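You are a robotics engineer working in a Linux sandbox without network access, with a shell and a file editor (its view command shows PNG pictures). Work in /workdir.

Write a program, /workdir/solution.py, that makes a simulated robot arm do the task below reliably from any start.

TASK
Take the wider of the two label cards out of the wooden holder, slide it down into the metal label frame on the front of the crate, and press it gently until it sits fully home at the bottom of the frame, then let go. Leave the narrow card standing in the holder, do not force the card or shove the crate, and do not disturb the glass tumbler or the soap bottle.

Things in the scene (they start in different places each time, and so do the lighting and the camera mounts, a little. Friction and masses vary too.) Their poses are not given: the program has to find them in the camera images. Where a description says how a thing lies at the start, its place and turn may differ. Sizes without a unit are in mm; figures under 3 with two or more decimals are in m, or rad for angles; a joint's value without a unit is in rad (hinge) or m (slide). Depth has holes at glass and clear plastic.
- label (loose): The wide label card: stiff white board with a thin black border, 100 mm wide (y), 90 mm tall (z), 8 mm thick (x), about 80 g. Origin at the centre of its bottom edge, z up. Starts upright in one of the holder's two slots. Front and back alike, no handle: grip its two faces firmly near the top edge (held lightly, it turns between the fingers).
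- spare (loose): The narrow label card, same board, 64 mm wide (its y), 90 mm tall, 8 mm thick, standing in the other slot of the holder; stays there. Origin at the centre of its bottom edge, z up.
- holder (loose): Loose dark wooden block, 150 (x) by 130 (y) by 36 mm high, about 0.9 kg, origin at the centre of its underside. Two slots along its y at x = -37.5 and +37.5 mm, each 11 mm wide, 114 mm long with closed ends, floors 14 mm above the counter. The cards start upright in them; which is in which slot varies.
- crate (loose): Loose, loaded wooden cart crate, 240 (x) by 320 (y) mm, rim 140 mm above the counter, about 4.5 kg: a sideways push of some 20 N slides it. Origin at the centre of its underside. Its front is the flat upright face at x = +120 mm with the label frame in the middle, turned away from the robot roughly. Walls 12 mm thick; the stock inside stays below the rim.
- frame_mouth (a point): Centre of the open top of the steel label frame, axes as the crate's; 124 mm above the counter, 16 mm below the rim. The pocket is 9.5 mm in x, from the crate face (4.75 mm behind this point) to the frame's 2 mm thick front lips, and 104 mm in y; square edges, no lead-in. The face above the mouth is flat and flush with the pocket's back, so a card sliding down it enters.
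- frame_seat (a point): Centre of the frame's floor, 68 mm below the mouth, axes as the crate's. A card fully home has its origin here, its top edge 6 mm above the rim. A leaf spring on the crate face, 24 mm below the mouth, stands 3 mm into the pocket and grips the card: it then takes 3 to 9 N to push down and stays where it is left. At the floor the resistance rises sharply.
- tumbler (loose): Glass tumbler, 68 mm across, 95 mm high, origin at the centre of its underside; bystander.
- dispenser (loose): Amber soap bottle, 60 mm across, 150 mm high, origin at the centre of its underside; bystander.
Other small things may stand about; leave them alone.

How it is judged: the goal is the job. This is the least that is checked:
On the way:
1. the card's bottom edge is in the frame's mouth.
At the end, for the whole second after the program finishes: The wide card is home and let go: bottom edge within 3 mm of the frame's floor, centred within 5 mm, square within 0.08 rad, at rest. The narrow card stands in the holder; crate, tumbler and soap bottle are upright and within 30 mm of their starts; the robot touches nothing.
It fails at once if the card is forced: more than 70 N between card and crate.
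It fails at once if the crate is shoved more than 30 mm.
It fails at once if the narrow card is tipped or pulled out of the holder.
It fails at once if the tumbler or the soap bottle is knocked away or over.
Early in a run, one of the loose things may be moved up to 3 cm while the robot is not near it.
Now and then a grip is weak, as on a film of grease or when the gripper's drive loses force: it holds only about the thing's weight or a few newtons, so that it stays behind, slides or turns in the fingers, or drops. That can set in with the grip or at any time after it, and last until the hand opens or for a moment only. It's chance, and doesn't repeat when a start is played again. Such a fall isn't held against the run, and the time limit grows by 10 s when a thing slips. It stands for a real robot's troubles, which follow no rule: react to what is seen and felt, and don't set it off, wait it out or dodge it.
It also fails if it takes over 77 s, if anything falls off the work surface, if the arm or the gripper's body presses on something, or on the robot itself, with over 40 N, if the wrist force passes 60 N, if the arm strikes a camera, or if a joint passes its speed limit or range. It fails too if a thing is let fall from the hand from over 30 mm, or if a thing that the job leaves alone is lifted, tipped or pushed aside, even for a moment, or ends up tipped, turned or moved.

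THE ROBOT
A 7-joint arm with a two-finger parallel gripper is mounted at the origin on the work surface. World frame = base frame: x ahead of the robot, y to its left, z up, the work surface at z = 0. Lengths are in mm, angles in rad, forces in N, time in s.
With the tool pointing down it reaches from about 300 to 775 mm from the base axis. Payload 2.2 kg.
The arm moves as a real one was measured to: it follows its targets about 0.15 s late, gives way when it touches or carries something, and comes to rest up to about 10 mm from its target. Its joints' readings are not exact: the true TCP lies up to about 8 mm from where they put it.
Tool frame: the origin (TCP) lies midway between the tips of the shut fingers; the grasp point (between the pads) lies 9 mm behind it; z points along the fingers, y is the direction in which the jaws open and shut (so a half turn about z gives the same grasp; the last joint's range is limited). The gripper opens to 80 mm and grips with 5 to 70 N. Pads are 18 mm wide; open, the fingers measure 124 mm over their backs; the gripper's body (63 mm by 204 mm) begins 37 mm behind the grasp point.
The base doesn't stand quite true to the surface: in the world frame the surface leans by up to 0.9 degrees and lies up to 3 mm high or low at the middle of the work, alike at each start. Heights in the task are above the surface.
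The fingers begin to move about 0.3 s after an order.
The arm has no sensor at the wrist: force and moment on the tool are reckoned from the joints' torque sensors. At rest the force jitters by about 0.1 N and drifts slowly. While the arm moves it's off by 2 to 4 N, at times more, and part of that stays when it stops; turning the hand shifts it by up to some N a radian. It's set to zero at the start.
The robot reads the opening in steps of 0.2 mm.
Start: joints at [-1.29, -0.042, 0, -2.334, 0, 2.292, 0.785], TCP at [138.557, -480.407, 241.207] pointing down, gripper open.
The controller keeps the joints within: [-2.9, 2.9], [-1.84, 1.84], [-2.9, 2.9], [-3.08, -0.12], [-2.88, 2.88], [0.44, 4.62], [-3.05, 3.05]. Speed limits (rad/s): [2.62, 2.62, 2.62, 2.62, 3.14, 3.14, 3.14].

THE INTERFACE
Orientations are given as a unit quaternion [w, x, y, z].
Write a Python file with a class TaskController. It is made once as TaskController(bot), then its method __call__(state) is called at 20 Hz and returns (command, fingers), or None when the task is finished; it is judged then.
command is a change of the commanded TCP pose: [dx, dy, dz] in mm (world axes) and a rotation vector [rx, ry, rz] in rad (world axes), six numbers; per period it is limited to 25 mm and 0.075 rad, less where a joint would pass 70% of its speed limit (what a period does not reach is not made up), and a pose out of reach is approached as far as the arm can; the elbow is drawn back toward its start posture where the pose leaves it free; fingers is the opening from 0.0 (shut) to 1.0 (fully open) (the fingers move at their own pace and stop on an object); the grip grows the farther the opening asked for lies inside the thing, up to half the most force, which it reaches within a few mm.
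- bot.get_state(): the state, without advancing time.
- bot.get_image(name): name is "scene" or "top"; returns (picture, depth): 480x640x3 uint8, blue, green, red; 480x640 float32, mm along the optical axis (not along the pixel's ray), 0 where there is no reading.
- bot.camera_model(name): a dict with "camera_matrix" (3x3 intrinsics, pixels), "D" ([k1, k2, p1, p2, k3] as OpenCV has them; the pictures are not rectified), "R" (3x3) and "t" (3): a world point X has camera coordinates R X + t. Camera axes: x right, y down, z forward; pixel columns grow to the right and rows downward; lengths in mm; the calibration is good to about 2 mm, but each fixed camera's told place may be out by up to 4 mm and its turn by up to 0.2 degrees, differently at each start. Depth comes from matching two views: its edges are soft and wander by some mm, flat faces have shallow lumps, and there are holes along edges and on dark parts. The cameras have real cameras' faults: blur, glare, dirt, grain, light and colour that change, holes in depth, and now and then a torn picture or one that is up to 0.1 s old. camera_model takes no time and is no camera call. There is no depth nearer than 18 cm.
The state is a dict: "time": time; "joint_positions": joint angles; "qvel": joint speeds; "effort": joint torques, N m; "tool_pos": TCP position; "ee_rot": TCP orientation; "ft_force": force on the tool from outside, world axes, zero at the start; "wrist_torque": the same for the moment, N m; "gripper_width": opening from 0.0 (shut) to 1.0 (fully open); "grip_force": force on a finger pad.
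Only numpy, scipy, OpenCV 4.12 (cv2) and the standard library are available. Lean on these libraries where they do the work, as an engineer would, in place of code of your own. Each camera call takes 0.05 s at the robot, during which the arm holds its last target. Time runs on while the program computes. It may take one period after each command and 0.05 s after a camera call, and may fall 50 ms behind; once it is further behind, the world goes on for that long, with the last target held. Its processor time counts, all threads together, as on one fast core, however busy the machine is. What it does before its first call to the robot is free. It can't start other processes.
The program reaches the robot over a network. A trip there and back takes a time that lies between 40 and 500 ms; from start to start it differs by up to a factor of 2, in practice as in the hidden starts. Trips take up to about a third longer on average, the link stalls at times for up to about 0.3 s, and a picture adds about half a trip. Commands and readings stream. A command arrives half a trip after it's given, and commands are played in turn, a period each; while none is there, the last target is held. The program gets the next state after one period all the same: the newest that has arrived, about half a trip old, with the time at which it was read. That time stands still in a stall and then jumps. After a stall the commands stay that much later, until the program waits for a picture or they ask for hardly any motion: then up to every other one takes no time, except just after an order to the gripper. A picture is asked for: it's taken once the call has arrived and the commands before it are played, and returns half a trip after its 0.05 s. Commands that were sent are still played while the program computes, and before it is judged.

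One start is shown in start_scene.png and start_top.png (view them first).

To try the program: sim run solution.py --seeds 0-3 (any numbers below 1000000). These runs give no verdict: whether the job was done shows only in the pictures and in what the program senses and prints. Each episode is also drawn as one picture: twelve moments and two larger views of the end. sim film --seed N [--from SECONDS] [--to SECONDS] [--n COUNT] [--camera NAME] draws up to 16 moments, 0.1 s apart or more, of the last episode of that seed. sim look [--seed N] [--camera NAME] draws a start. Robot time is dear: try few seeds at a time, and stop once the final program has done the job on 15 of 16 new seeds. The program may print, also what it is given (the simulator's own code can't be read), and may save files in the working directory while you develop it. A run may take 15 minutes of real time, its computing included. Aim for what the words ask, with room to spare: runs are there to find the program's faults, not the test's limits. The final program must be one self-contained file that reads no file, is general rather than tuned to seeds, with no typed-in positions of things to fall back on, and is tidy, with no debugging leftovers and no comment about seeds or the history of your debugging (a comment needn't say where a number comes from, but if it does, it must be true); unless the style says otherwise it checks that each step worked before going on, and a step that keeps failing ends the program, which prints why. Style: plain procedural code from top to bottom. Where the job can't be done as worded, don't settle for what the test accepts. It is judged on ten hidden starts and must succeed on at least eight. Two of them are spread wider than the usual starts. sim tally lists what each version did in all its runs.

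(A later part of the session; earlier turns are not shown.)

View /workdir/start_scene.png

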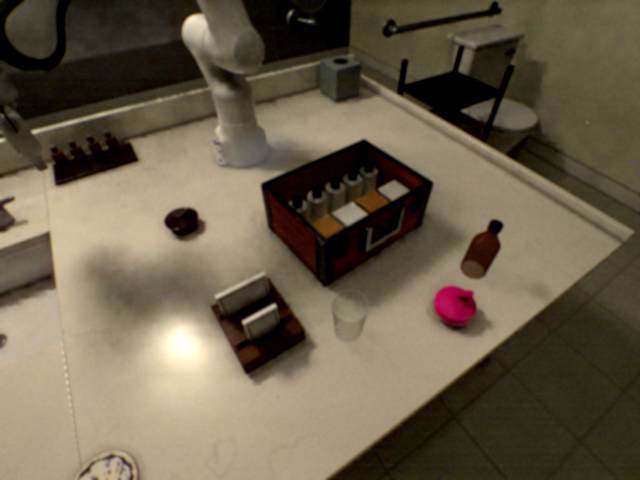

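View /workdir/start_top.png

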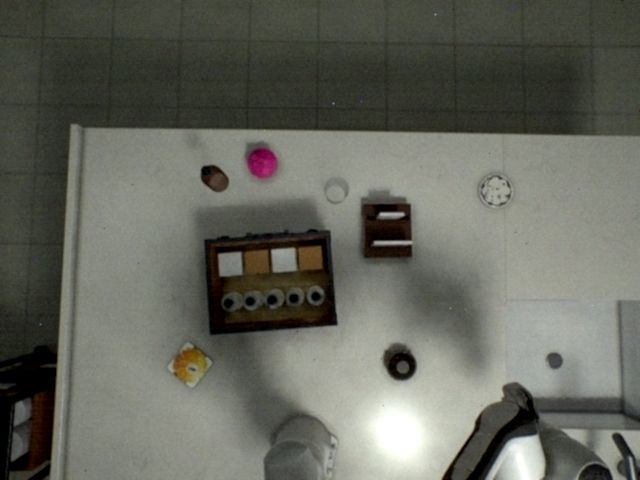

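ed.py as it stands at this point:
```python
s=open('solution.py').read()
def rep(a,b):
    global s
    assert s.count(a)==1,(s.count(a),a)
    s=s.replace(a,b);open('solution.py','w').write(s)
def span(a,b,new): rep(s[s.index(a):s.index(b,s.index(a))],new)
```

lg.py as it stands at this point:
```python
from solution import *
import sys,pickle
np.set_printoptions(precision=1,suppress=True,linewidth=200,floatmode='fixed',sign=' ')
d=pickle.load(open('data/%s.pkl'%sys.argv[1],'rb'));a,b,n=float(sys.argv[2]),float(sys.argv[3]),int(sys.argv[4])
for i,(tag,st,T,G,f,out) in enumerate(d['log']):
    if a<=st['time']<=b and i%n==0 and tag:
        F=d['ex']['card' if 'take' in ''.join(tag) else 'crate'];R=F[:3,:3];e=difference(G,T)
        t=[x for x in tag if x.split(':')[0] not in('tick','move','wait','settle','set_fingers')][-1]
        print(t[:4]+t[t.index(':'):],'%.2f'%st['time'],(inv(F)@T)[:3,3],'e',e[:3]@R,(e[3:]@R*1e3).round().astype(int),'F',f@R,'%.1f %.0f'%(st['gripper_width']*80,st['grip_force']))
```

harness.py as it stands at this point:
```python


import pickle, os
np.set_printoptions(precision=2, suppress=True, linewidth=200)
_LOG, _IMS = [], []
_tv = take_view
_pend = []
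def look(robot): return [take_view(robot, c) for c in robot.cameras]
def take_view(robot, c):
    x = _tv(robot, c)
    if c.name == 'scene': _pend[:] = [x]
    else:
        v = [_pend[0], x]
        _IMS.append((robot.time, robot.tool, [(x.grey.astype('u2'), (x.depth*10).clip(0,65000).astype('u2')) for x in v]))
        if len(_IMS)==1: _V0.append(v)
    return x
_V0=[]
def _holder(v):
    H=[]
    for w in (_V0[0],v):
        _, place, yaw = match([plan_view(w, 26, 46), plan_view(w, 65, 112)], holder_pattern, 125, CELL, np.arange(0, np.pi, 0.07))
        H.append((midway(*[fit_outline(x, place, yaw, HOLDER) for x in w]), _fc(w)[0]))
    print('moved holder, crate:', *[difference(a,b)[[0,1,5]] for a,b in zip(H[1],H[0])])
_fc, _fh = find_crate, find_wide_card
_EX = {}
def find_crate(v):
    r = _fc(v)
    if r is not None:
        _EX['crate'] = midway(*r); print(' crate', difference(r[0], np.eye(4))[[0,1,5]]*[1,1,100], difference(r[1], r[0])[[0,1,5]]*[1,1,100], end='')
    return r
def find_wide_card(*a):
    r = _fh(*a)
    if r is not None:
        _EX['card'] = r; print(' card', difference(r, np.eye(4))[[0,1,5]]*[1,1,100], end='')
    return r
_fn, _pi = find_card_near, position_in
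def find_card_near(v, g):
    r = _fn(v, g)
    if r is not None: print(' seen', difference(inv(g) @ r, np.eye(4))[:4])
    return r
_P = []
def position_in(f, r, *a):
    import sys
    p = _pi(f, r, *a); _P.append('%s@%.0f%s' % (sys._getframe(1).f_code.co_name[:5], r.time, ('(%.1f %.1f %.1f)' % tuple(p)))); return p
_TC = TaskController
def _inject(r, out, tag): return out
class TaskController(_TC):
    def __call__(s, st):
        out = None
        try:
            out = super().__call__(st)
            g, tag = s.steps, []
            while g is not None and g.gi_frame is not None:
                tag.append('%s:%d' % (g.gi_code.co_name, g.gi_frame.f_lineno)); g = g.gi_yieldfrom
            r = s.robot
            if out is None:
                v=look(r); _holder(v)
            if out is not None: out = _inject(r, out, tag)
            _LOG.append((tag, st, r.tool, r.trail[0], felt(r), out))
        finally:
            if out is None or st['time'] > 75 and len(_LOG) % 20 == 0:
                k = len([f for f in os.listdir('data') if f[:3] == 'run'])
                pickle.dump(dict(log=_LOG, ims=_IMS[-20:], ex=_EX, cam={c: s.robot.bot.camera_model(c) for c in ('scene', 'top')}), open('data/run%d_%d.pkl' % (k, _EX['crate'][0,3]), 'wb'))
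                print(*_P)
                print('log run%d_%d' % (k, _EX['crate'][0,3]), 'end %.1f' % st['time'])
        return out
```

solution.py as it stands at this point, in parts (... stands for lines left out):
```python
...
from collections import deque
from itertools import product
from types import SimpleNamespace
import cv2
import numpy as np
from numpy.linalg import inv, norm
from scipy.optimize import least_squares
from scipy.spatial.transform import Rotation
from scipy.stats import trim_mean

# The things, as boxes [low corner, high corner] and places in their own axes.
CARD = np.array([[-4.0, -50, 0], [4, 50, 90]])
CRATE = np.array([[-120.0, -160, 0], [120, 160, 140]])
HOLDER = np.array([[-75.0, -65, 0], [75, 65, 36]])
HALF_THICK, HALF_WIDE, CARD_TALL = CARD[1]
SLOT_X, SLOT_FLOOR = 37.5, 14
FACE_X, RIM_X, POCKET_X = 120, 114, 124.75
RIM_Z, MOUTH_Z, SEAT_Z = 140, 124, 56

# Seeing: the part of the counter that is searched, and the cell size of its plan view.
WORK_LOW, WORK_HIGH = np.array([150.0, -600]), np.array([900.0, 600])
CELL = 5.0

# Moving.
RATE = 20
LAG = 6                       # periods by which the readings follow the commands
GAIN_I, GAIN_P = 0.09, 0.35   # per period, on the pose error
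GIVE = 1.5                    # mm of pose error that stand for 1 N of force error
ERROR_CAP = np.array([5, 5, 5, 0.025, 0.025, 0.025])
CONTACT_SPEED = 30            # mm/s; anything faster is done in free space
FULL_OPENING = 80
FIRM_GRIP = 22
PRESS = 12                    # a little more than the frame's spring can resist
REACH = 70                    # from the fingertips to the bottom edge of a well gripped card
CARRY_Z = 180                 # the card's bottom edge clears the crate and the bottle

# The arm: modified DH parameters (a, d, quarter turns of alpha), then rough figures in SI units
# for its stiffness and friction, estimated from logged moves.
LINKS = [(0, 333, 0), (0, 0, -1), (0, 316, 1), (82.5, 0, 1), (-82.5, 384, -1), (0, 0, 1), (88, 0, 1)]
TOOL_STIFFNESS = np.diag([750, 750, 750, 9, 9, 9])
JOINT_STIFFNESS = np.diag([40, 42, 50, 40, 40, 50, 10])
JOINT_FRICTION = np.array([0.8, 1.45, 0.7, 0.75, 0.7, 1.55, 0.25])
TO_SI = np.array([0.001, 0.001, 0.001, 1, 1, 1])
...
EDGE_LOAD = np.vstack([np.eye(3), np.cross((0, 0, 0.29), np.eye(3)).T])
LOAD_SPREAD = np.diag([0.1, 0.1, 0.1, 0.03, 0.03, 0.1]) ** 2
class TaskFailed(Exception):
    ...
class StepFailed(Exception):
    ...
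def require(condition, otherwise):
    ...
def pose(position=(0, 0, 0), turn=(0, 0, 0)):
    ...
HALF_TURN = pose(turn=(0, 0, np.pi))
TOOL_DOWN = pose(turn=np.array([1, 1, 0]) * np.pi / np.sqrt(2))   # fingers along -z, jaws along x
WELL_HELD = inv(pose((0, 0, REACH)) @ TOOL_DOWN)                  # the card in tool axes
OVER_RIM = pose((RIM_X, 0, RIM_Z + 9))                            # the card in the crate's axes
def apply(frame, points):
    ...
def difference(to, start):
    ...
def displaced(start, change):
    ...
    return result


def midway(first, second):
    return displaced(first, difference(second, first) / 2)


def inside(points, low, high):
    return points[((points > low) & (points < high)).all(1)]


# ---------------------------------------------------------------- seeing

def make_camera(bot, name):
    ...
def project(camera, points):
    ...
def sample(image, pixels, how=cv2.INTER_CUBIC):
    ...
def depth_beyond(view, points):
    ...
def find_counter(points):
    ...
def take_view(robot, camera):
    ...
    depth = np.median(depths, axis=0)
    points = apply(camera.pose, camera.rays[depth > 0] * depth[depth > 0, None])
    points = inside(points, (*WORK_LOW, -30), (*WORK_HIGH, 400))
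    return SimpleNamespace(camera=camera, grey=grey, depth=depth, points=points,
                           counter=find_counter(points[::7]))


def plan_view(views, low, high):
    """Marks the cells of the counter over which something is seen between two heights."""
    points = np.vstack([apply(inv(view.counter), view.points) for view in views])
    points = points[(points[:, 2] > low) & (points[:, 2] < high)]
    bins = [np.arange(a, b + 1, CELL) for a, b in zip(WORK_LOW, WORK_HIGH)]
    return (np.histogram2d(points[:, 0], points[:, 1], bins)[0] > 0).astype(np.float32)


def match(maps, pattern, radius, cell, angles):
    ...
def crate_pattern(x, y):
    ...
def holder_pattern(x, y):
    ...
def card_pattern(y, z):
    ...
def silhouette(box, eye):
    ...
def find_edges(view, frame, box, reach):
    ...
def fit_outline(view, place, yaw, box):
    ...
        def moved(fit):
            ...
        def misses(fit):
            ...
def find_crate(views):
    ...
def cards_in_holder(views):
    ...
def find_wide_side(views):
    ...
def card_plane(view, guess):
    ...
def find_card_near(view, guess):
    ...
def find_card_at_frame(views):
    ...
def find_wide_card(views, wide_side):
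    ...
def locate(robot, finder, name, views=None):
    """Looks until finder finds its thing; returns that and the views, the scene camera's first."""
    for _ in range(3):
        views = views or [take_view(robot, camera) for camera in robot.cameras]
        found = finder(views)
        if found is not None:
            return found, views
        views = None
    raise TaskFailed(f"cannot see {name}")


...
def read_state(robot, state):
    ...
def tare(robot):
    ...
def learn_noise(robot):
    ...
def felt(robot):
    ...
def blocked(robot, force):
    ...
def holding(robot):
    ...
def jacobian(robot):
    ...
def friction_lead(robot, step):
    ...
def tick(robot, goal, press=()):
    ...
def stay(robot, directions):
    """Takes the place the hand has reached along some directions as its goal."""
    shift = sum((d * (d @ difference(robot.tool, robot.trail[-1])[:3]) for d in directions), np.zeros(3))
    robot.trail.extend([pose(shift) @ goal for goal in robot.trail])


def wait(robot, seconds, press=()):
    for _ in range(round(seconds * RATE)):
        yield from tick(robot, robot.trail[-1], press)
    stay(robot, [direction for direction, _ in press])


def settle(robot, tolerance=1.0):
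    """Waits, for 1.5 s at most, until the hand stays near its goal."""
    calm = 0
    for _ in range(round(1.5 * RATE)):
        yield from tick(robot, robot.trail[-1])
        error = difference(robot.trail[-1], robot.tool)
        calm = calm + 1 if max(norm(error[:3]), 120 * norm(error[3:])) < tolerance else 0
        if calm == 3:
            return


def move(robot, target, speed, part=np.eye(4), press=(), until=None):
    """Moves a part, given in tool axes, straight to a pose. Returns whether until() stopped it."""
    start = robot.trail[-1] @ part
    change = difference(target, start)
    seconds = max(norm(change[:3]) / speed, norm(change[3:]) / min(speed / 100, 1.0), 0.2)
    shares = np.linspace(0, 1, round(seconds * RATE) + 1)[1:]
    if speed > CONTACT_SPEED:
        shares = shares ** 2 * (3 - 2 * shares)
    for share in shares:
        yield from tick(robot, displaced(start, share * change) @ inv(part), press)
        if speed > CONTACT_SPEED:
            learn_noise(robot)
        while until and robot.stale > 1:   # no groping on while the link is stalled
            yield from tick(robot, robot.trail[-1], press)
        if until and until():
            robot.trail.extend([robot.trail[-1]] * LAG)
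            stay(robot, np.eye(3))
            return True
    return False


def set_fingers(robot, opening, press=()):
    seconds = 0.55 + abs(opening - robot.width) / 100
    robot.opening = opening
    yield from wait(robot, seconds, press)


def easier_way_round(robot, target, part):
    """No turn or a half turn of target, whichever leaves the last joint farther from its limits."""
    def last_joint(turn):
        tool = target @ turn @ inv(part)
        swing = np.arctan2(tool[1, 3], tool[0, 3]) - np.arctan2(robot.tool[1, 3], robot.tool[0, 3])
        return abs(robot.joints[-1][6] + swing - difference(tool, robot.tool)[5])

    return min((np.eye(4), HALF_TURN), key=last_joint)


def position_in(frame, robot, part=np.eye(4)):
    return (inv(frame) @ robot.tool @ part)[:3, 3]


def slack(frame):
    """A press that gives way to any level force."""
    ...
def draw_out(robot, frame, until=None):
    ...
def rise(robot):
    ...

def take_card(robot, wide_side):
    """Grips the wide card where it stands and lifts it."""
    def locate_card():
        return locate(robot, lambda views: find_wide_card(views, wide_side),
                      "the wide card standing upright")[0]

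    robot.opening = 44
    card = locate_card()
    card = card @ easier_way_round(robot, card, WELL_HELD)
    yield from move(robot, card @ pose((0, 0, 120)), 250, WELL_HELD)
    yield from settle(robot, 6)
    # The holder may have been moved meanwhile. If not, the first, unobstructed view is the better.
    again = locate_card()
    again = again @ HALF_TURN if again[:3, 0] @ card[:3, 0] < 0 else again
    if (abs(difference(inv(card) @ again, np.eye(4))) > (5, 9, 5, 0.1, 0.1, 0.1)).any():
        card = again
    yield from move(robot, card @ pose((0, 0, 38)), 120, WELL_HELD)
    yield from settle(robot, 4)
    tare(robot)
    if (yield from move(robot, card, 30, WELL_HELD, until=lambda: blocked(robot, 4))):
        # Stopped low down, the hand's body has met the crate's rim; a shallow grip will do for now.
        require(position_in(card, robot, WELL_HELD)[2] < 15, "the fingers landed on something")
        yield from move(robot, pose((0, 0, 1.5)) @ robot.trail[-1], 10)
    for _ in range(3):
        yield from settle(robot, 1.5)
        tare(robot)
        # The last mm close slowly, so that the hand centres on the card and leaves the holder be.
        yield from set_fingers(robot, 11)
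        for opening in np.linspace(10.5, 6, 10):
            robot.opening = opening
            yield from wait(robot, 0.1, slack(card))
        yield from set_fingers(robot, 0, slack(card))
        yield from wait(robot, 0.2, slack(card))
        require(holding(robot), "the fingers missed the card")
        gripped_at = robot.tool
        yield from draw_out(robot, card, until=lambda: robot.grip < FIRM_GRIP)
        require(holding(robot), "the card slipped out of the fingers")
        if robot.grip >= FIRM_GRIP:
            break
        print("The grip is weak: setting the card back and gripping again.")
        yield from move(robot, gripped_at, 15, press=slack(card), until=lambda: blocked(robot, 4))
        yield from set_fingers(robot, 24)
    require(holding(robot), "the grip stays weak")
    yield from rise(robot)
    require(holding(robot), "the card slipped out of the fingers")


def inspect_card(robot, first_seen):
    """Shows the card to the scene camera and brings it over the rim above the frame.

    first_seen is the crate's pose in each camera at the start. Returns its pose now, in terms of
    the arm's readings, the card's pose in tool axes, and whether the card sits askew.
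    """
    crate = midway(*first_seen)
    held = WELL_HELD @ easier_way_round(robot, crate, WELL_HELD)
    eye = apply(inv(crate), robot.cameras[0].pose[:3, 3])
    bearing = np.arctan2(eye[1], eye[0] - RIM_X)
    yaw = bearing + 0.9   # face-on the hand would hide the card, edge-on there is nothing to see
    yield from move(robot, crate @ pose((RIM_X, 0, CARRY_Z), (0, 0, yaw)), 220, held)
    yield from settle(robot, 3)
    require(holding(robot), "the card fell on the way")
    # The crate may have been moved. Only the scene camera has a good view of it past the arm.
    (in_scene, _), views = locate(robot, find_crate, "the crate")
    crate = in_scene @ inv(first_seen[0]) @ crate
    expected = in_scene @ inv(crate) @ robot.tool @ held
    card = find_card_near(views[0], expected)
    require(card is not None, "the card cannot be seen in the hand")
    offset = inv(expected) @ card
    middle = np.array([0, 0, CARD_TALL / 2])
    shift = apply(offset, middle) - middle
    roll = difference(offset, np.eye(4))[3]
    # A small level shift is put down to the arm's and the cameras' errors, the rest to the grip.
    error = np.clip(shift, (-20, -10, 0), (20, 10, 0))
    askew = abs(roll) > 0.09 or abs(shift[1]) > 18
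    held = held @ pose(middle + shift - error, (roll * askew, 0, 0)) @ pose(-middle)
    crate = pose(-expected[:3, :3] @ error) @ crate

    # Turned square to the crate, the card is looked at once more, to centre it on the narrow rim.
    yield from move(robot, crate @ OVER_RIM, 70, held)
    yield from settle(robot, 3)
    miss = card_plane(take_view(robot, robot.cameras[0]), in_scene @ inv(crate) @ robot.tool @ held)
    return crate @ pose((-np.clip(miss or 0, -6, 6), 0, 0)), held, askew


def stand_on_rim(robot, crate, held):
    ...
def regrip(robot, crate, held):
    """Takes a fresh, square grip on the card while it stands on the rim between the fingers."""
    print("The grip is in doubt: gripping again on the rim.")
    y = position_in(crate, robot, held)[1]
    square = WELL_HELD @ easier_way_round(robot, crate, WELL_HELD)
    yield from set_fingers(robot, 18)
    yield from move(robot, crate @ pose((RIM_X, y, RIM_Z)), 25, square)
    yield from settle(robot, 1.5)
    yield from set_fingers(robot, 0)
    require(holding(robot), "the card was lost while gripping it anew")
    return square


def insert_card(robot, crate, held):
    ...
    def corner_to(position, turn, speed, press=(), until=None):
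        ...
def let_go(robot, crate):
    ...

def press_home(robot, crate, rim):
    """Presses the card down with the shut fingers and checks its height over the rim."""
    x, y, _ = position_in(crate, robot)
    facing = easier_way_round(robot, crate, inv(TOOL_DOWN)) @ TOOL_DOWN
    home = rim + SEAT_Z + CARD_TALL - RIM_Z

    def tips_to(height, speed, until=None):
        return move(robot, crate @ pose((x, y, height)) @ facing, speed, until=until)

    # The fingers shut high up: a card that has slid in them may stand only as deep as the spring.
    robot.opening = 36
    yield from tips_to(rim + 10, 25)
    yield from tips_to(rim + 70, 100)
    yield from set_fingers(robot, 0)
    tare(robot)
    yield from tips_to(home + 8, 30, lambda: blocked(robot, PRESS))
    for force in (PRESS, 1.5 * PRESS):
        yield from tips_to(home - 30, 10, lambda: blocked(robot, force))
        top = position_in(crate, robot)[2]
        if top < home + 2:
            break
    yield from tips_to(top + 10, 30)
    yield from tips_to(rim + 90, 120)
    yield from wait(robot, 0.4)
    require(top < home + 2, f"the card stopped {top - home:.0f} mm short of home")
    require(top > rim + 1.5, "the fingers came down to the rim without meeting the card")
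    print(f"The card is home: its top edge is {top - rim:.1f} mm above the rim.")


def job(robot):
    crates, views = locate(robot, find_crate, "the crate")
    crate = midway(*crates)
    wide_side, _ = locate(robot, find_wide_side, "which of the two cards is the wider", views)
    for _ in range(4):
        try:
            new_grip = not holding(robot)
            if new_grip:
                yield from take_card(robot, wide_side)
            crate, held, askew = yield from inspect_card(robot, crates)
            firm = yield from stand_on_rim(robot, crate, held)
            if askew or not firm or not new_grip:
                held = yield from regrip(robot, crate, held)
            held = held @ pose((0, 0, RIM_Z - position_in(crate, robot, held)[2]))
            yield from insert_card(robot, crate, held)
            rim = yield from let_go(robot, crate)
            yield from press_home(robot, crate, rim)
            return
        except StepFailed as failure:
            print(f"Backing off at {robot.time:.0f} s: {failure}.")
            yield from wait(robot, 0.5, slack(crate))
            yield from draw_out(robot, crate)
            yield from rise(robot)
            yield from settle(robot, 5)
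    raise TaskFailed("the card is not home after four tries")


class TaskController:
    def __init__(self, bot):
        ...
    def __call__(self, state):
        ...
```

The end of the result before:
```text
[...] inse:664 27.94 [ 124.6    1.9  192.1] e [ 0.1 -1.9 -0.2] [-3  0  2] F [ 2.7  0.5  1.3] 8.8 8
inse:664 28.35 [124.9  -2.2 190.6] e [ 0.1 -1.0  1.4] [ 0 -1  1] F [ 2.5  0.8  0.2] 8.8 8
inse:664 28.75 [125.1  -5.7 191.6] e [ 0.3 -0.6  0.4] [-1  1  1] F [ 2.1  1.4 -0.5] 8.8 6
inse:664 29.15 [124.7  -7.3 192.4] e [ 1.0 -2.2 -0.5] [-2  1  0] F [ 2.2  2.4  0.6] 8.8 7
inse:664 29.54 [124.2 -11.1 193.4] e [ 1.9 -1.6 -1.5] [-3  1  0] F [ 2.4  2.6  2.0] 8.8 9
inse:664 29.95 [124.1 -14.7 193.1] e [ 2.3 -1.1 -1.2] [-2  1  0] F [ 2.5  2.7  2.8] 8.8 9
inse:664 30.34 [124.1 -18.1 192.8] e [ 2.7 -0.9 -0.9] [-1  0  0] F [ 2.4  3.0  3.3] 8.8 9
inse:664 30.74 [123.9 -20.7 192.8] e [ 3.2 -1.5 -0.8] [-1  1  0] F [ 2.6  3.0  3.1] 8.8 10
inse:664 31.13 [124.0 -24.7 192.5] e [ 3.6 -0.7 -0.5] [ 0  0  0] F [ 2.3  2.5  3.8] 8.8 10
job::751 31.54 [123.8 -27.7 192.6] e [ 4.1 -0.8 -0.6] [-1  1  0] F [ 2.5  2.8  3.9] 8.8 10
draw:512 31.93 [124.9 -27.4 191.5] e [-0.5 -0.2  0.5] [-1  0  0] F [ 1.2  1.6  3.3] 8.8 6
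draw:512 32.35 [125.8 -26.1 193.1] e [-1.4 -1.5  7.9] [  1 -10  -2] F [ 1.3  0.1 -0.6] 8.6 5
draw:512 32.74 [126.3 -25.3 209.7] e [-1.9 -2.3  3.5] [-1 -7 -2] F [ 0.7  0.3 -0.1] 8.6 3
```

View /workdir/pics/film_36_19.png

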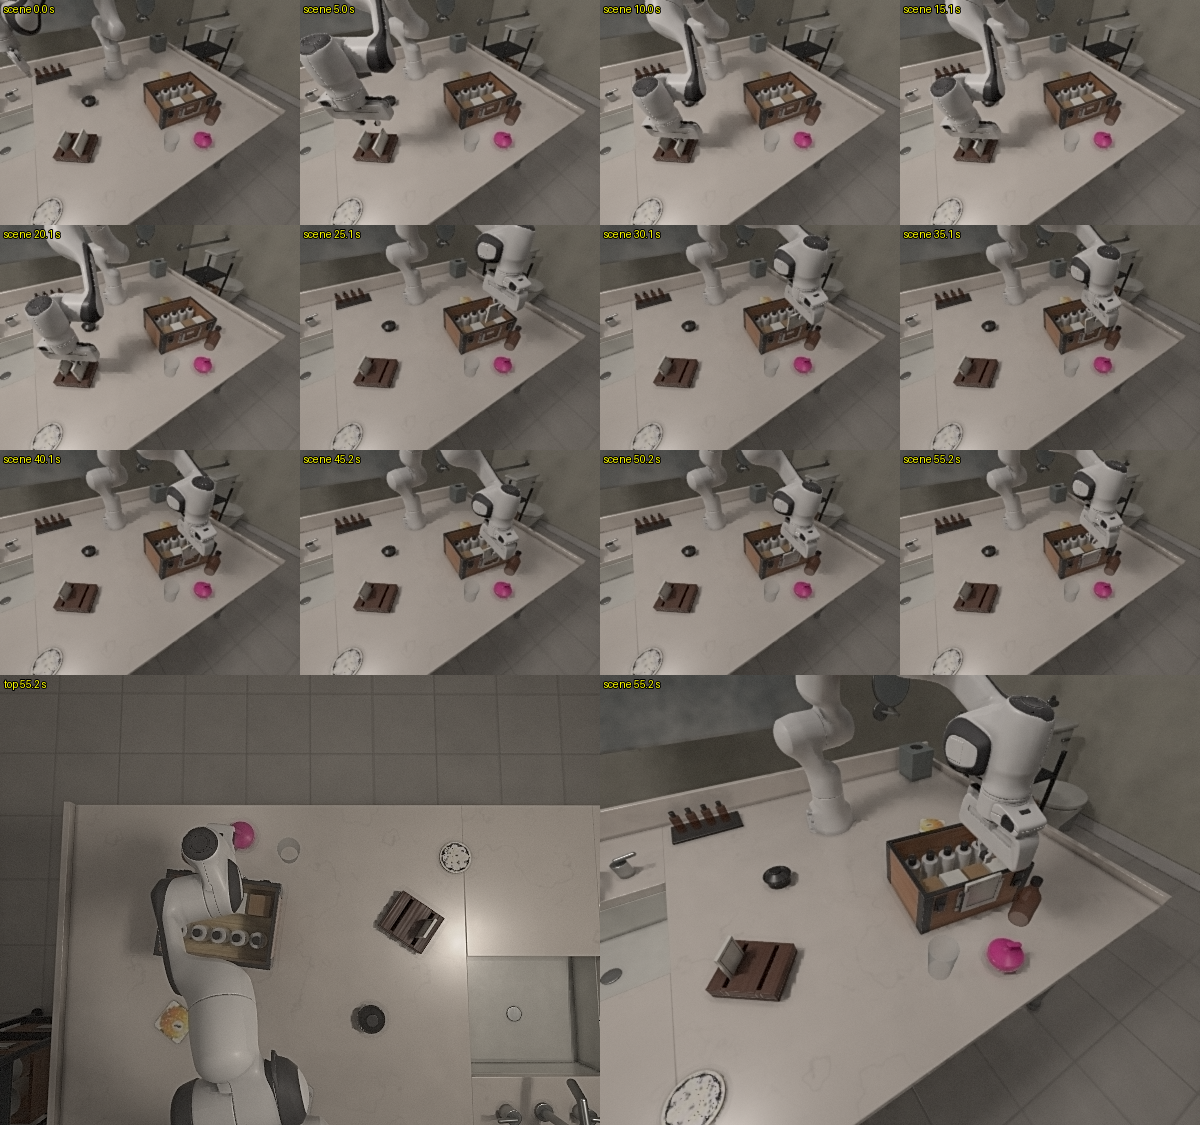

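```bash
cd /workdir; python3 - <<'E'
from ed import *
rep("FACE_X, RIM_X, POCKET_X = 120, 114, 124.75","RIM_X, POCKET_X = 114, 124.75")
rep("tolerance=1.0","tolerance")
span("def easier_way_round","def position_in",'''def easier_way_round(robot, target, part):
    """No turn or a half turn of target, whichever leaves the last joint farther from its limits."""
    far = np.cos(last_joint(robot, target @ inv(part))) < 0
    return HALF_TURN if far else np.eye(4)


''')
rep('''def inside(points''','''def nearer_way_round(target, other):
    """No turn or a half turn of target, whichever brings it nearer to another pose."""
    return HALF_TURN if target[:3, 0] @ other[:3, 0] < 0 else np.eye(4)


def inside(points''')
rep('''def move(robot''','''def last_joint(robot, tool):
    """Roughly the last joint's angle after the hand has turned the short way to a pose."""
    swing = np.arctan2(tool[1, 3], tool[0, 3]) - np.arctan2(robot.tool[1, 3], robot.tool[0, 3])
    return robot.joints[-1][6] + swing - difference(tool, robot.tool)[5]


def move(robot''')
rep('''    change = difference(target, start)
''','''    change = difference(target, start)
    if norm(change[3:]) > 1 and abs(last_joint(robot, target @ inv(part))) > np.pi:
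        change[3:] *= 1 - 2 * np.pi / norm(change[3:])   # turn the long way
''')
span("    def locate_card():","    yield from move(robot, card @ pose((0, 0, 38))",'''    robot.opening = 44
    card, _ = locate(robot, lambda views: find_wide_card(views, wide_side),
                     "the wide card standing in the holder or at the frame")
    card = card @ easier_way_round(robot, card, WELL_HELD)
    yield from move(robot, card @ pose((0, 0, 120)), 250, WELL_HELD)
    yield from settle(robot, 6)
    # The holder may have been moved meanwhile. If not, the first, unobstructed view is the better.
    again = find_wide_card(look(robot), wide_side)
    if again is not None:
        again = again @ nearer_way_round(again, card)
        moved = abs(difference(inv(card) @ again, np.eye(4)))
        if (moved > (5, 9, 5, 0.1, 0.1, 0.1)).any() and norm(moved[:3]) < 60:
            card = again
''')
rep("views or [take_view(robot, camera) for camera in robot.cameras]","views or look(robot)")
rep("returns that and the views, the scene camera's first.","returns that and the views.")
rep('''def plan_view''','''def look(robot):
    """A view from each camera, the scene camera's first."""
    return [take_view(robot, camera) for camera in robot.cameras]


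def plan_view''')
rep("    held = WELL_HELD @ easier_way_round(robot, crate, WELL_HELD)\n    eye","    eye")
rep('''    yield from move(robot, crate @ pose((RIM_X, 0, CARRY_Z), (0, 0, yaw)), 220, held)
''','''    on_show = crate @ pose((RIM_X, 0, CARRY_Z), (0, 0, yaw))
    held = WELL_HELD @ easier_way_round(robot, on_show, WELL_HELD)
    yield from move(robot, on_show, 220, held)
''')
rep("square = WELL_HELD @ easier_way_round(robot, crate, WELL_HELD)","square = WELL_HELD @ nearer_way_round(WELL_HELD, held)")
rep("facing = easier_way_round(robot, crate, inv(TOOL_DOWN)) @ TOOL_DOWN","facing = nearer_way_round(crate, robot.tool @ inv(TOOL_DOWN)) @ TOOL_DOWN")
rep('''speed, until=None):
        return move(robot, crate @ pose((x, y, height)) @ facing, speed, until=until)''','''speed, until=None, press=()):
        return move(robot, crate @ pose((x, y, height)) @ facing, speed, press=press, until=until)''')
rep('''        yield from tips_to(home - 30, 10, lambda: blocked(robot, force))
        top = position_in(crate, robot)[2]
''','''        x, y, _ = position_in(crate, robot)
        yield from tips_to(home - 30, 10, lambda: blocked(robot, force), slack(crate))
        x, y, top = position_in(crate, robot)
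''')
rep("    robot.opening = 44\n","    robot.opening = WIDE_OPENING\n")
rep("FULL_OPENING = 80\n","FULL_OPENING = 80\nWIDE_OPENING = 44             # room for the arm's error, yet clear of the other card\n")
rep('''            yield from wait(robot, 0.5, slack(crate))
''','''            yield from set_fingers(robot, 0 if holding(robot) else WIDE_OPENING, slack(crate))
''')
rep('''    shift = sum((d * (d @ difference(robot.tool, robot.trail[-1])[:3]) for d in directions), np.zeros(3))
''','''    miss = difference(robot.tool, robot.trail[-1])[:3]
    shift = sum((direction * (direction @ miss) for direction in directions), np.zeros(3))
''')
E
python3 -m pyflakes solution.py 2>/dev/null; sim run solution.py --seeds 100-103
```

View /workdir/pics/film_36_18.png

```text
seed 100: ran (45.5 s, 1.57 s of it while the program computed)
  peaks (forces smoothed over 0.04 s; joint_speed as a share of its limit): {'wrist_N': 18.88, 'joint_speed': 0.34}
  printed:
    The card is home: its top edge is 6.1 mm above the rim.
seed 101: ran (45.27 s, 1.43 s of it while the program computed)
  peaks (forces smoothed over 0.04 s; joint_speed as a share of its limit): {'wrist_N': 17.2, 'joint_speed': 0.35}
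  printed:
    The card is home: its top edge is 6.0 mm above the rim.
seed 102: ran (47.83 s, 1.39 s of it while the program computed)
  peaks (forces smoothed over 0.04 s; joint_speed as a share of its limit): {'wrist_N': 20.43, 'joint_speed': 0.32}
  printed:
    The card is home: its top edge is 6.1 mm above the rim.
seed 103: ran (50.78 s, 1.61 s of it while the program computed)
  peaks (forces smoothed over 0.04 s; joint_speed as a share of its limit): {'wrist_N': 17.62, 'joint_speed': 0.29}
  printed:
    The grip is weak: setting the card back and gripping again.
    The card is home: its top edge is 6.1 mm above the rim.
seed 100 drawn, picture: /workdir/pics/film_40_100.png
seed 101 drawn, picture: /workdir/pics/film_40_101.png
seed 102 drawn, picture: /workdir/pics/film_40_102.png
seed 103 drawn, picture: /workdir/pics/film_40_103.png
4 run
```

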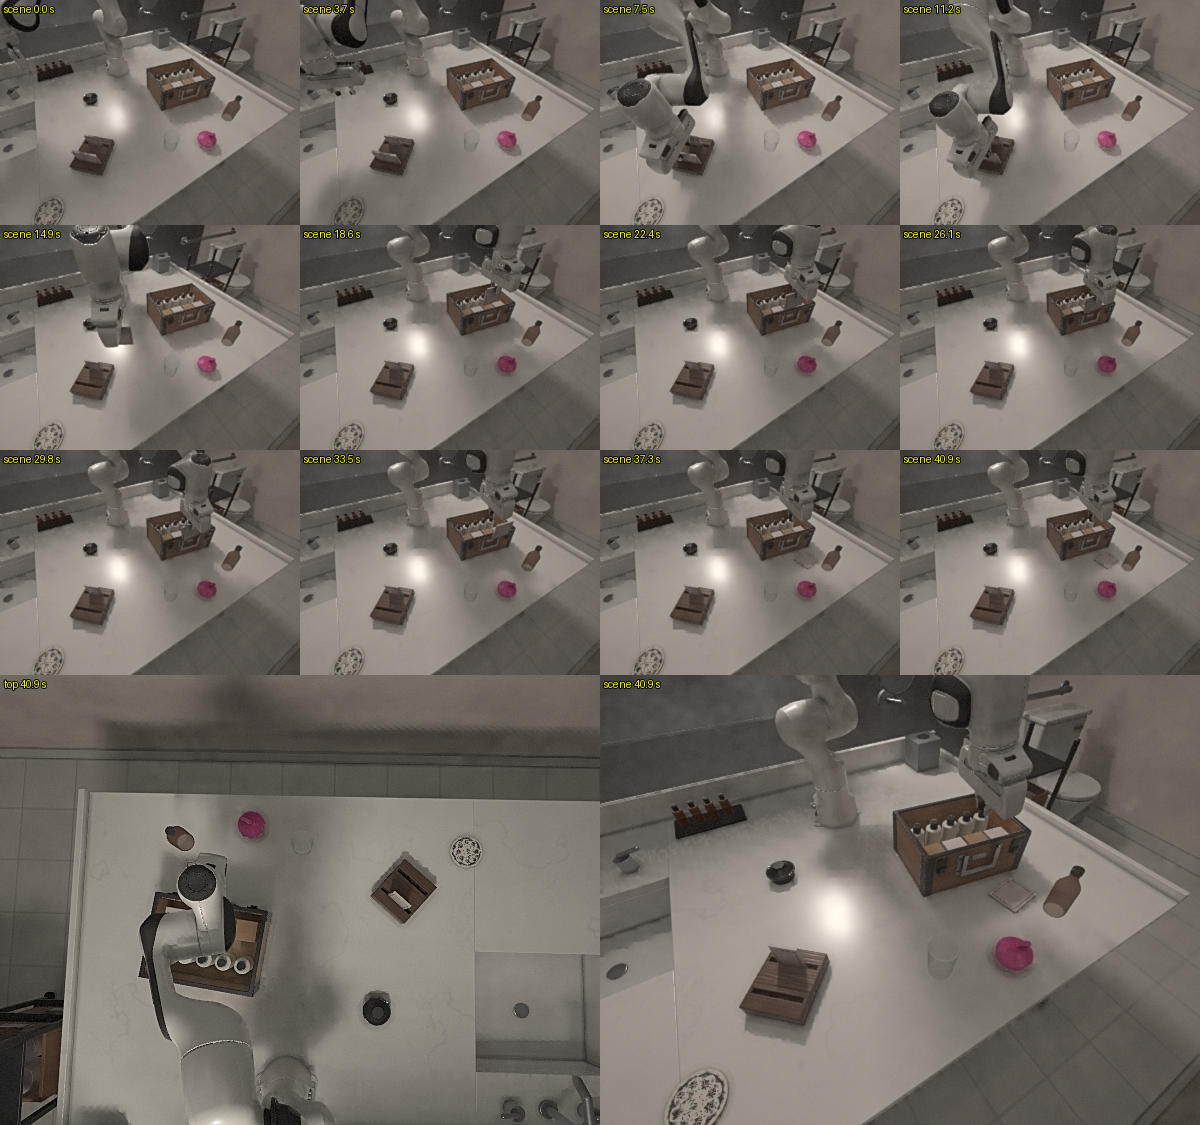

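```bash
cd /workdir; sim run solution.py --seeds 104-107 | grep -v printed; sim run solution.py --seeds 108-111 | grep -v printed
```

```text
seed 104: stopped at 10.54 s: the arm or the gripper's body pressed on something with over 40 N (gripper body/arm wrist3 on crate_c5) (10.54 s, 1.07 s of it while the program computed)
  peaks (forces smoothed over 0.04 s; joint_speed as a share of its limit): {'wrist_N': 40.98, 'joint_speed': 0.2}
seed 105: ran (46.07 s, 1.49 s of it while the program computed)
  peaks (forces smoothed over 0.04 s; joint_speed as a share of its limit): {'wrist_N': 19.83, 'joint_speed': 0.23}
    The card is home: its top edge is 6.0 mm above the rim.
seed 106: ran (45.52 s, 1.42 s of it while the program computed)
  peaks (forces smoothed over 0.04 s; joint_speed as a share of its limit): {'wrist_N': 21.79, 'joint_speed': 0.3}
    The card is home: its top edge is 5.9 mm above the rim.
seed 107: ran (46.45 s, 1.87 s of it while the program computed)
  peaks (forces smoothed over 0.04 s; joint_speed as a share of its limit): {'wrist_N': 19.62, 'joint_speed': 0.34}
    The card is home: its top edge is 6.1 mm above the rim.
seed 104 drawn, picture: /workdir/pics/film_44_104.png
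seed 105 drawn, picture: /workdir/pics/film_44_105.png
seed 106 drawn, picture: /workdir/pics/film_44_106.png
seed 107 drawn, picture: /workdir/pics/film_44_107.png
4 run
seed 108: ran (45.12 s, 1.65 s of it while the program computed)
  peaks (forces smoothed over 0.04 s; joint_speed as a share of its limit): {'wrist_N': 17.41, 'joint_speed': 0.37}
    The card is home: its top edge is 6.0 mm above the rim.
seed 109: ran (48.27 s, 1.46 s of it while the program computed)
  peaks (forces smoothed over 0.04 s; joint_speed as a share of its limit): {'wrist_N': 20.95, 'joint_speed': 0.29}
    The card is home: its top edge is 6.1 mm above the rim.
seed 110: ran (44.31 s, 1.81 s of it while the program computed)
  peaks (forces smoothed over 0.04 s; joint_speed as a share of its limit): {'wrist_N': 20.28, 'joint_speed': 0.3}
    The card is home: its top edge is 6.1 mm above the rim.
seed 111: ran (44.59 s, 1.84 s of it while the program computed)
  peaks (forces smoothed over 0.04 s; joint_speed as a share of its limit): {'wrist_N': 19.29, 'joint_speed': 0.22}
    The card is home: its top edge is 6.0 mm above the rim.
seed 108 drawn, picture: /workdir/pics/film_48_108.png
seed 109 drawn, picture: /workdir/pics/film_48_109.png
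seed 110 drawn, picture: /workdir/pics/film_48_110.png
seed 111 drawn, picture: /workdir/pics/film_48_111.png
4 run
```

View /workdir/pics/film_44_104.png

```bash
cd /workdir; (cat solution.py harness.py; echo "
def _inject(r,out,tag):
    if abs(felt(r)[2])>25 or r.time>13: return None
    return out") > dev.py; sim run dev.py --seeds 104; python3 lg.py $(basename $(ls -t data/run*|head -1) .pkl) 6 13 2
```

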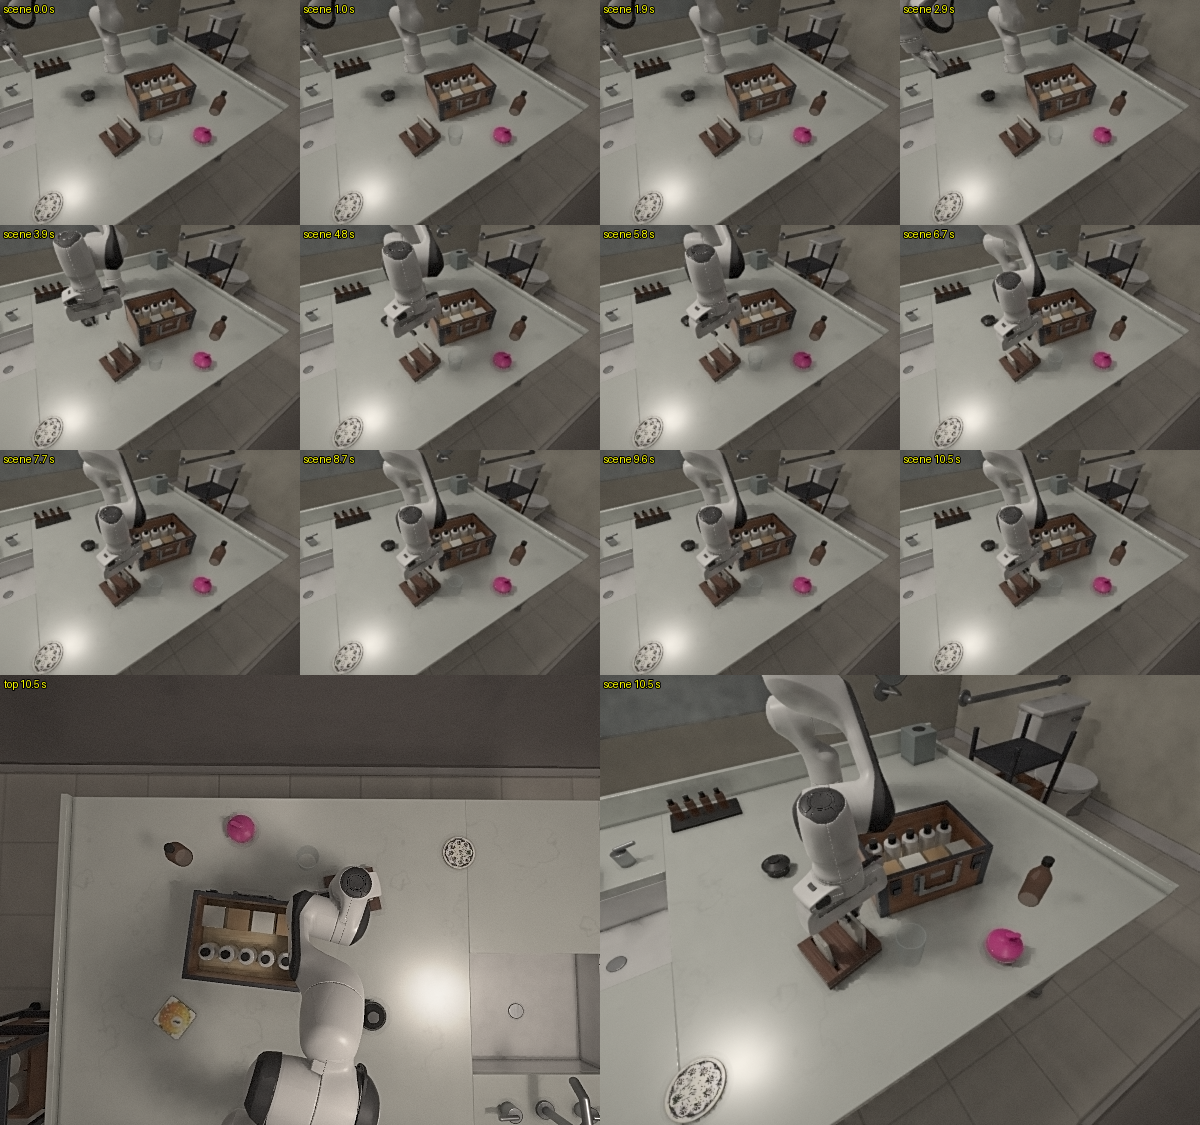

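```text
seed 104: ran (14.42 s, 1.0 s of it while the program computed)
  peaks (forces smoothed over 0.04 s; joint_speed as a share of its limit): {'wrist_N': 8.2, 'joint_speed': 0.2}
  printed:
     crate [440.63  94.5  -11.42] [-5.96  0.87  0.06] card [ 569.68 -170.09  178.82] card [ 572.09 -172.11  180.8 ]take_@8(-0.0 -1.0 12.4)
    log run27_437 end 13.0
seed 104 drawn, picture: /workdir/pics/film_49_104.png
1 run
take:555 6.07 [   3.4    6.8  129.2] e [-0.9 -4.8  2.7] [-12  13  -5] F [-0.0 -0.2 -0.4] 43.9 0
take:556 6.16 [   2.8    6.4  114.4] e [-0.3 -4.5  3.2] [-12  15  -5] F [ 0.0 -0.3 -1.5] 43.9 0
take:556 6.27 [   2.8    5.5  104.0] e [-0.3 -3.6  5.2] [-8 16 -4] F [-0.0  0.0 -1.3] 43.9 0
take:556 6.37 [   1.6    3.5  104.2] e [ 0.9 -1.5  3.8] [ 0 11 -4] F [-0.2 -0.1  0.4] 43.9 0
take:556 6.47 [   0.9    1.6  107.9] e [ 1.6  0.3  0.1] [ 6  5 -5] F [-0.2  0.1  1.0] 43.9 0
take:558 6.56 [   0.7    0.6  110.8] e [ 1.8  1.3 -2.8] [ 8 -1 -7] F [ 0.1  0.1  0.4] 43.9 0
take:558 6.67 [   0.9    0.4  111.3] e [ 1.7  1.5 -3.3] [ 7 -5 -9] F [ 0.3 -0.3 -0.7] 43.9 0
take:558 6.77 [   1.1    2.1  108.7] e [ 1.5 -0.2 -2.3] [ 1 -5 -9] F [ 0.1 -0.1  0.1] 43.9 0
take:558 6.87 [   1.4    4.1  104.1] e [ 1.1 -2.2 -0.7] [-7 -3 -8] F [ 0.2 -0.1 -0.6] 43.9 0
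take:558 6.97 [  1.8   4.7  99.9] e [ 0.7 -2.8  0.5] [-10   0  -6] F [ 0.0  0.1 -0.1] 43.9 0
take:558 7.07 [  2.2   4.0  97.1] e [ 0.4 -2.1  0.2] [-7  0 -3] F [ 0.1  0.0 -0.3] 43.9 0
take:558 7.16 [  2.4   3.1  95.4] e [ 0.1 -1.2 -1.1] [-5  0 -2] F [ 0.3 -0.2 -1.3] 43.9 0
take:558 7.26 [  2.6   2.6  93.4] e [-0.0 -0.7 -2.2] [-3 -1  0] F [ 0.3 -0.2 -0.9] 43.9 0
take:558 7.37 [  2.5   2.5  90.7] e [ 0.0 -0.6 -2.5] [-3 -1  2] F [ 0.2 -0.1 -0.8] 43.9 0
take:558 7.47 [  2.4   2.6  88.3] e [ 0.2 -0.7 -3.2] [-3 -2  2] F [ 0.3 -0.2 -1.1] 43.9 0
take:558 7.57 [  2.5   2.7  85.3] e [ 0.0 -0.8 -3.2] [-3 -2  3] F [ 0.2 -0.2 -0.9] 43.9 0
take:561 7.66 [  2.6   2.7  82.3] e [ 0.0  0.0  0.0] [-3 -1  5] F [  5.7   2.5  12.7] 43.9 0
take:561 7.76 [  2.7   2.6  82.2] e [-0.1  0.1  0.2] [-2  2  6] F [ 2.2  0.9  5.0] 43.9 0
take:563 7.87 [  2.8   2.6  81.9] e [-0.2  0.2  0.4] [-1  3  5] F [ 2.9  0.9  7.2] 43.9 0
take:563 7.96 [  2.8   2.4  81.9] e [-0.2  0.3  1.1] [-1  3  4] F [ 2.9  1.3  6.9] 43.9 0
take:563 8.06 [  2.7   2.2  82.1] e [-0.1  0.5  1.7] [-1  2  2] F [ 2.5  1.2  6.1] 43.9 0
take:563 8.17 [  2.7   2.2  82.2] e [-0.0  0.6  1.6] [-2  0  1] F [ 2.5  0.9  5.7] 43.9 0
take:563 8.27 [  2.7   2.2  82.3] e [-0.0  0.6  1.5] [-2  0  1] F [ 2.5  0.9  5.7] 43.9 0
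take:563 8.37 [  2.6   2.2  82.3] e [-0.0  0.6  1.5] [-2  0  1] F [ 2.5  0.9  5.3] 43.9 0
take:563 8.47 [  2.7   2.2  82.3] e [-0.0  0.5  1.5] [-2  0  1] F [ 2.4  0.9  5.3] 43.9 0
take:563 8.57 [  2.7   2.2  82.3] e [-0.0  0.5  1.6] [-2  1  1] F [ 2.4  0.8  4.9] 43.9 0
take:563 8.67 [  2.7   2.2  82.2] e [-0.1  0.5  1.6] [-2  1  1] F [ 2.3  0.7  4.7] 43.9 0
take:563 8.77 [  2.7   2.1  82.3] e [-0.0  0.6  1.6] [-1  1  1] F [ 2.4  0.9  4.8] 43.9 0
take:563 8.86 [  2.5   1.7  82.4] e [ 0.2  1.0  1.4] [ 0  0  1] F [ 2.3  0.5  3.4] 43.9 0
take:563 8.97 [  2.2   1.3  82.5] e [ 0.5  1.4  1.3] [ 2 -1  1] F [ 2.2  0.6  3.6] 43.9 0
take:563 9.06 [  2.1   1.2  82.5] e [ 0.5  1.5  1.3] [ 3 -2  0] F [ 2.2  0.7  4.1] 43.9 0
take:563 9.17 [  2.1   1.2  82.5] e [ 0.5  1.5  1.4] [ 3 -1  1] F [ 2.2  0.7  4.3] 43.9 0
take:563 9.27 [  2.1   1.2  82.5] e [ 0.5  1.5  1.4] [ 3 -1  1] F [ 2.2  0.7  4.3] 43.9 0
take:566 9.36 [  2.1   1.2  82.5] e [ 0.5  1.5  1.3] [ 3 -1  1] F [-0.0 -0.0 -0.3] 43.9 0
take:566 9.47 [  2.1   1.2  82.5] e [ 0.6  1.5  1.3] [ 3 -2  1] F [-0.2 -0.1 -0.6] 43.9 0
take:566 9.56 [  2.1   1.2  82.6] e [ 0.6  1.5  1.2] [ 3 -2  1] F [-0.3 -0.1 -0.6] 43.9 0
take:566 9.67 [  2.0   1.2  82.6] e [ 0.6  1.5  1.2] [ 3 -2  1] F [-0.3 -0.2 -1.0] 43.9 0
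take:566 9.76 [  2.0   1.2  82.7] e [ 0.6  1.5  1.2] [ 3 -2  1] F [-0.4 -0.3 -1.4] 43.9 0
take:566 9.87 [  2.0   1.2  82.7] e [ 0.7  1.5  1.1] [ 2 -2  1] F [-0.5 -0.5 -1.7] 38.6 0
take:566 9.96 [  1.9   1.3  82.7] e [ 0.7  1.5  1.1] [ 2 -2  1] F [-0.6 -0.5 -1.8] 30.1 0
take:566 10.07 [  1.9   1.3  82.7] e [ 0.7  1.5  1.1] [ 2 -2  1] F [-0.7 -0.7 -2.1] 19.4 0
take:566 10.16 [  1.9   1.3  82.7] e [ 0.7  1.4  1.1] [ 2 -2  2] F [-1.0 -0.7 -2.1] 12.5 0
take:569 10.27 [  1.9   1.5  82.8] e [ 0.7  1.2  1.1] [ 1 -2  2] F [-1.3 -1.1 -3.0] 11.1 0
take:569 10.36 [  1.8   1.8  82.7] e [ 0.0  0.0  1.1] [ 0 -2  3] F [-1.4 -1.1 -3.0] 11.1 0
take:569 10.46 [  1.8   2.0  82.7] e [ 0.0  0.0  1.1] [ 0 -2  2] F [-1.5 -1.0 -2.9] 11.1 0
take:569 10.56 [  1.6   2.2  82.7] e [ 0.0  0.0  1.1] [ 0 -1  2] F [-1.3 -0.9 -3.2] 11.1 0
take:569 10.67 [  1.3   2.4  82.7] e [ 0.0  0.0  1.2] [-1 -1  1] F [-1.7 -0.8 -3.4] 11.1 0
take:569 10.77 [  0.6   2.8  82.7] e [ 0.0  0.0  1.1] [-2 -1  0] F [-2.0 -0.7 -4.5] 10.5 0
take:569 10.87 [-0.0  3.0 83.0] e [ 0.0  0.0  0.8] [-2 -1 -1] F [-2.0 -0.8 -5.0] 10.0 0
take:569 10.97 [-0.6  2.8 83.5] e [ 0.0  0.0  0.3] [-3 -1 -1] F [-2.0 -0.7 -4.6] 9.5 0
take:569 11.07 [-1.1  2.8 83.9] e [-0.0 -0.0 -0.1] [-2 -1 -1] F [-1.9 -1.0 -5.1] 9.2 0
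take:569 11.16 [-1.5  2.8 84.1] e [-0.0 -0.0 -0.3] [-2 -1 -1] F [-1.9 -1.1 -5.9] 8.6 0
take:570 11.26 [-2.0  3.0 84.1] e [-0.0 -0.0 -0.3] [-2  0  0] F [-2.0 -1.2 -6.4] 8.1 4
take:570 11.37 [-2.7  3.0 84.1] e [ 0.7 -0.0 -0.2] [-2 -1  0] F [-2.1 -0.8 -5.0] 7.8 12
take:570 11.46 [-3.3  2.8 84.0] e [ 1.3  0.2 -0.2] [-2  0  0] F [-1.7 -0.5 -4.6] 7.6 24
take:570 11.57 [-3.7  2.3 84.0] e [ 1.7  0.7 -0.2] [-3  1  0] F [-1.6 -0.4 -3.7] 7.4 35
take:570 11.67 [-4.0  2.0 84.0] e [ 2.1  1.0 -0.2] [-3  2  0] F [-1.4 -0.6 -3.9] 7.4 35
take:570 11.77 [-4.3  1.9 84.0] e [ 2.3  1.1 -0.2] [-2  2  0] F [-1.3 -0.6 -3.8] 7.4 35
take:570 11.87 [-4.4  1.9 84.0] e [ 2.4  1.1 -0.2] [-2  2  0] F [-1.2 -0.4 -3.6] 7.4 35
take:571 11.96 [-4.4  1.9 84.0] e [ 0.0 -0.0 -0.2] [-2  2  0] F [-1.2 -0.5 -3.6] 7.4 35
take:571 12.06 [-4.5  1.8 84.0] e [ 0.1  0.0 -0.2] [-2  2  0] F [-1.2 -0.6 -3.8] 7.4 35
draw:528 12.15 [-4.7  1.8 84.0] e [ 0.1  0.0 -0.2] [-2  2  0] F [-1.0 -0.5 -3.7] 7.4 35
draw:528 12.27 [-4.8  1.8 84.0] e [ 0.2  0.1 -0.2] [-2  2  0] F [-0.9 -0.5 -3.6] 7.4 35
draw:528 12.36 [-5.1  1.6 84.2] e [ 0.5  0.2  1.1] [-1  2  0] F [-1.8 -1.0 -6.5] 7.4 35
draw:528 12.46 [-6.1  0.7 85.2] e [ 1.4  1.1  3.2] [ 0  0  0] F [-1.4 -0.8 -6.2] 7.4 35
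draw:528 12.56 [-6.6 -0.4 86.4] e [ 1.9  2.3  5.0] [ 2 -1  0] F [-1.1 -0.7 -6.0] 7.4 35
draw:528 12.67 [-7.0 -1.6 88.5] e [ 2.3  3.4  6.0] [ 2 -1 -1] F [-0.9 -0.7 -6.0] 7.4 35
draw:528 12.77 [-7.4 -2.4 91.8] e [ 2.7  4.2  5.8] [ 1  0  0] F [-0.7 -0.7 -5.8] 7.4 35
draw:528 12.86 [-7.5 -2.9 95.8] e [ 2.9  4.8  4.8] [ 1  0  0] F [-0.5 -0.9 -6.5] 7.4 35
draw:528 12.97 [ -7.6  -3.3 100.9] e [ 2.9  5.1  2.7] [ 0  1  0] F [-0.5 -1.0 -6.1] 7.4 35
```

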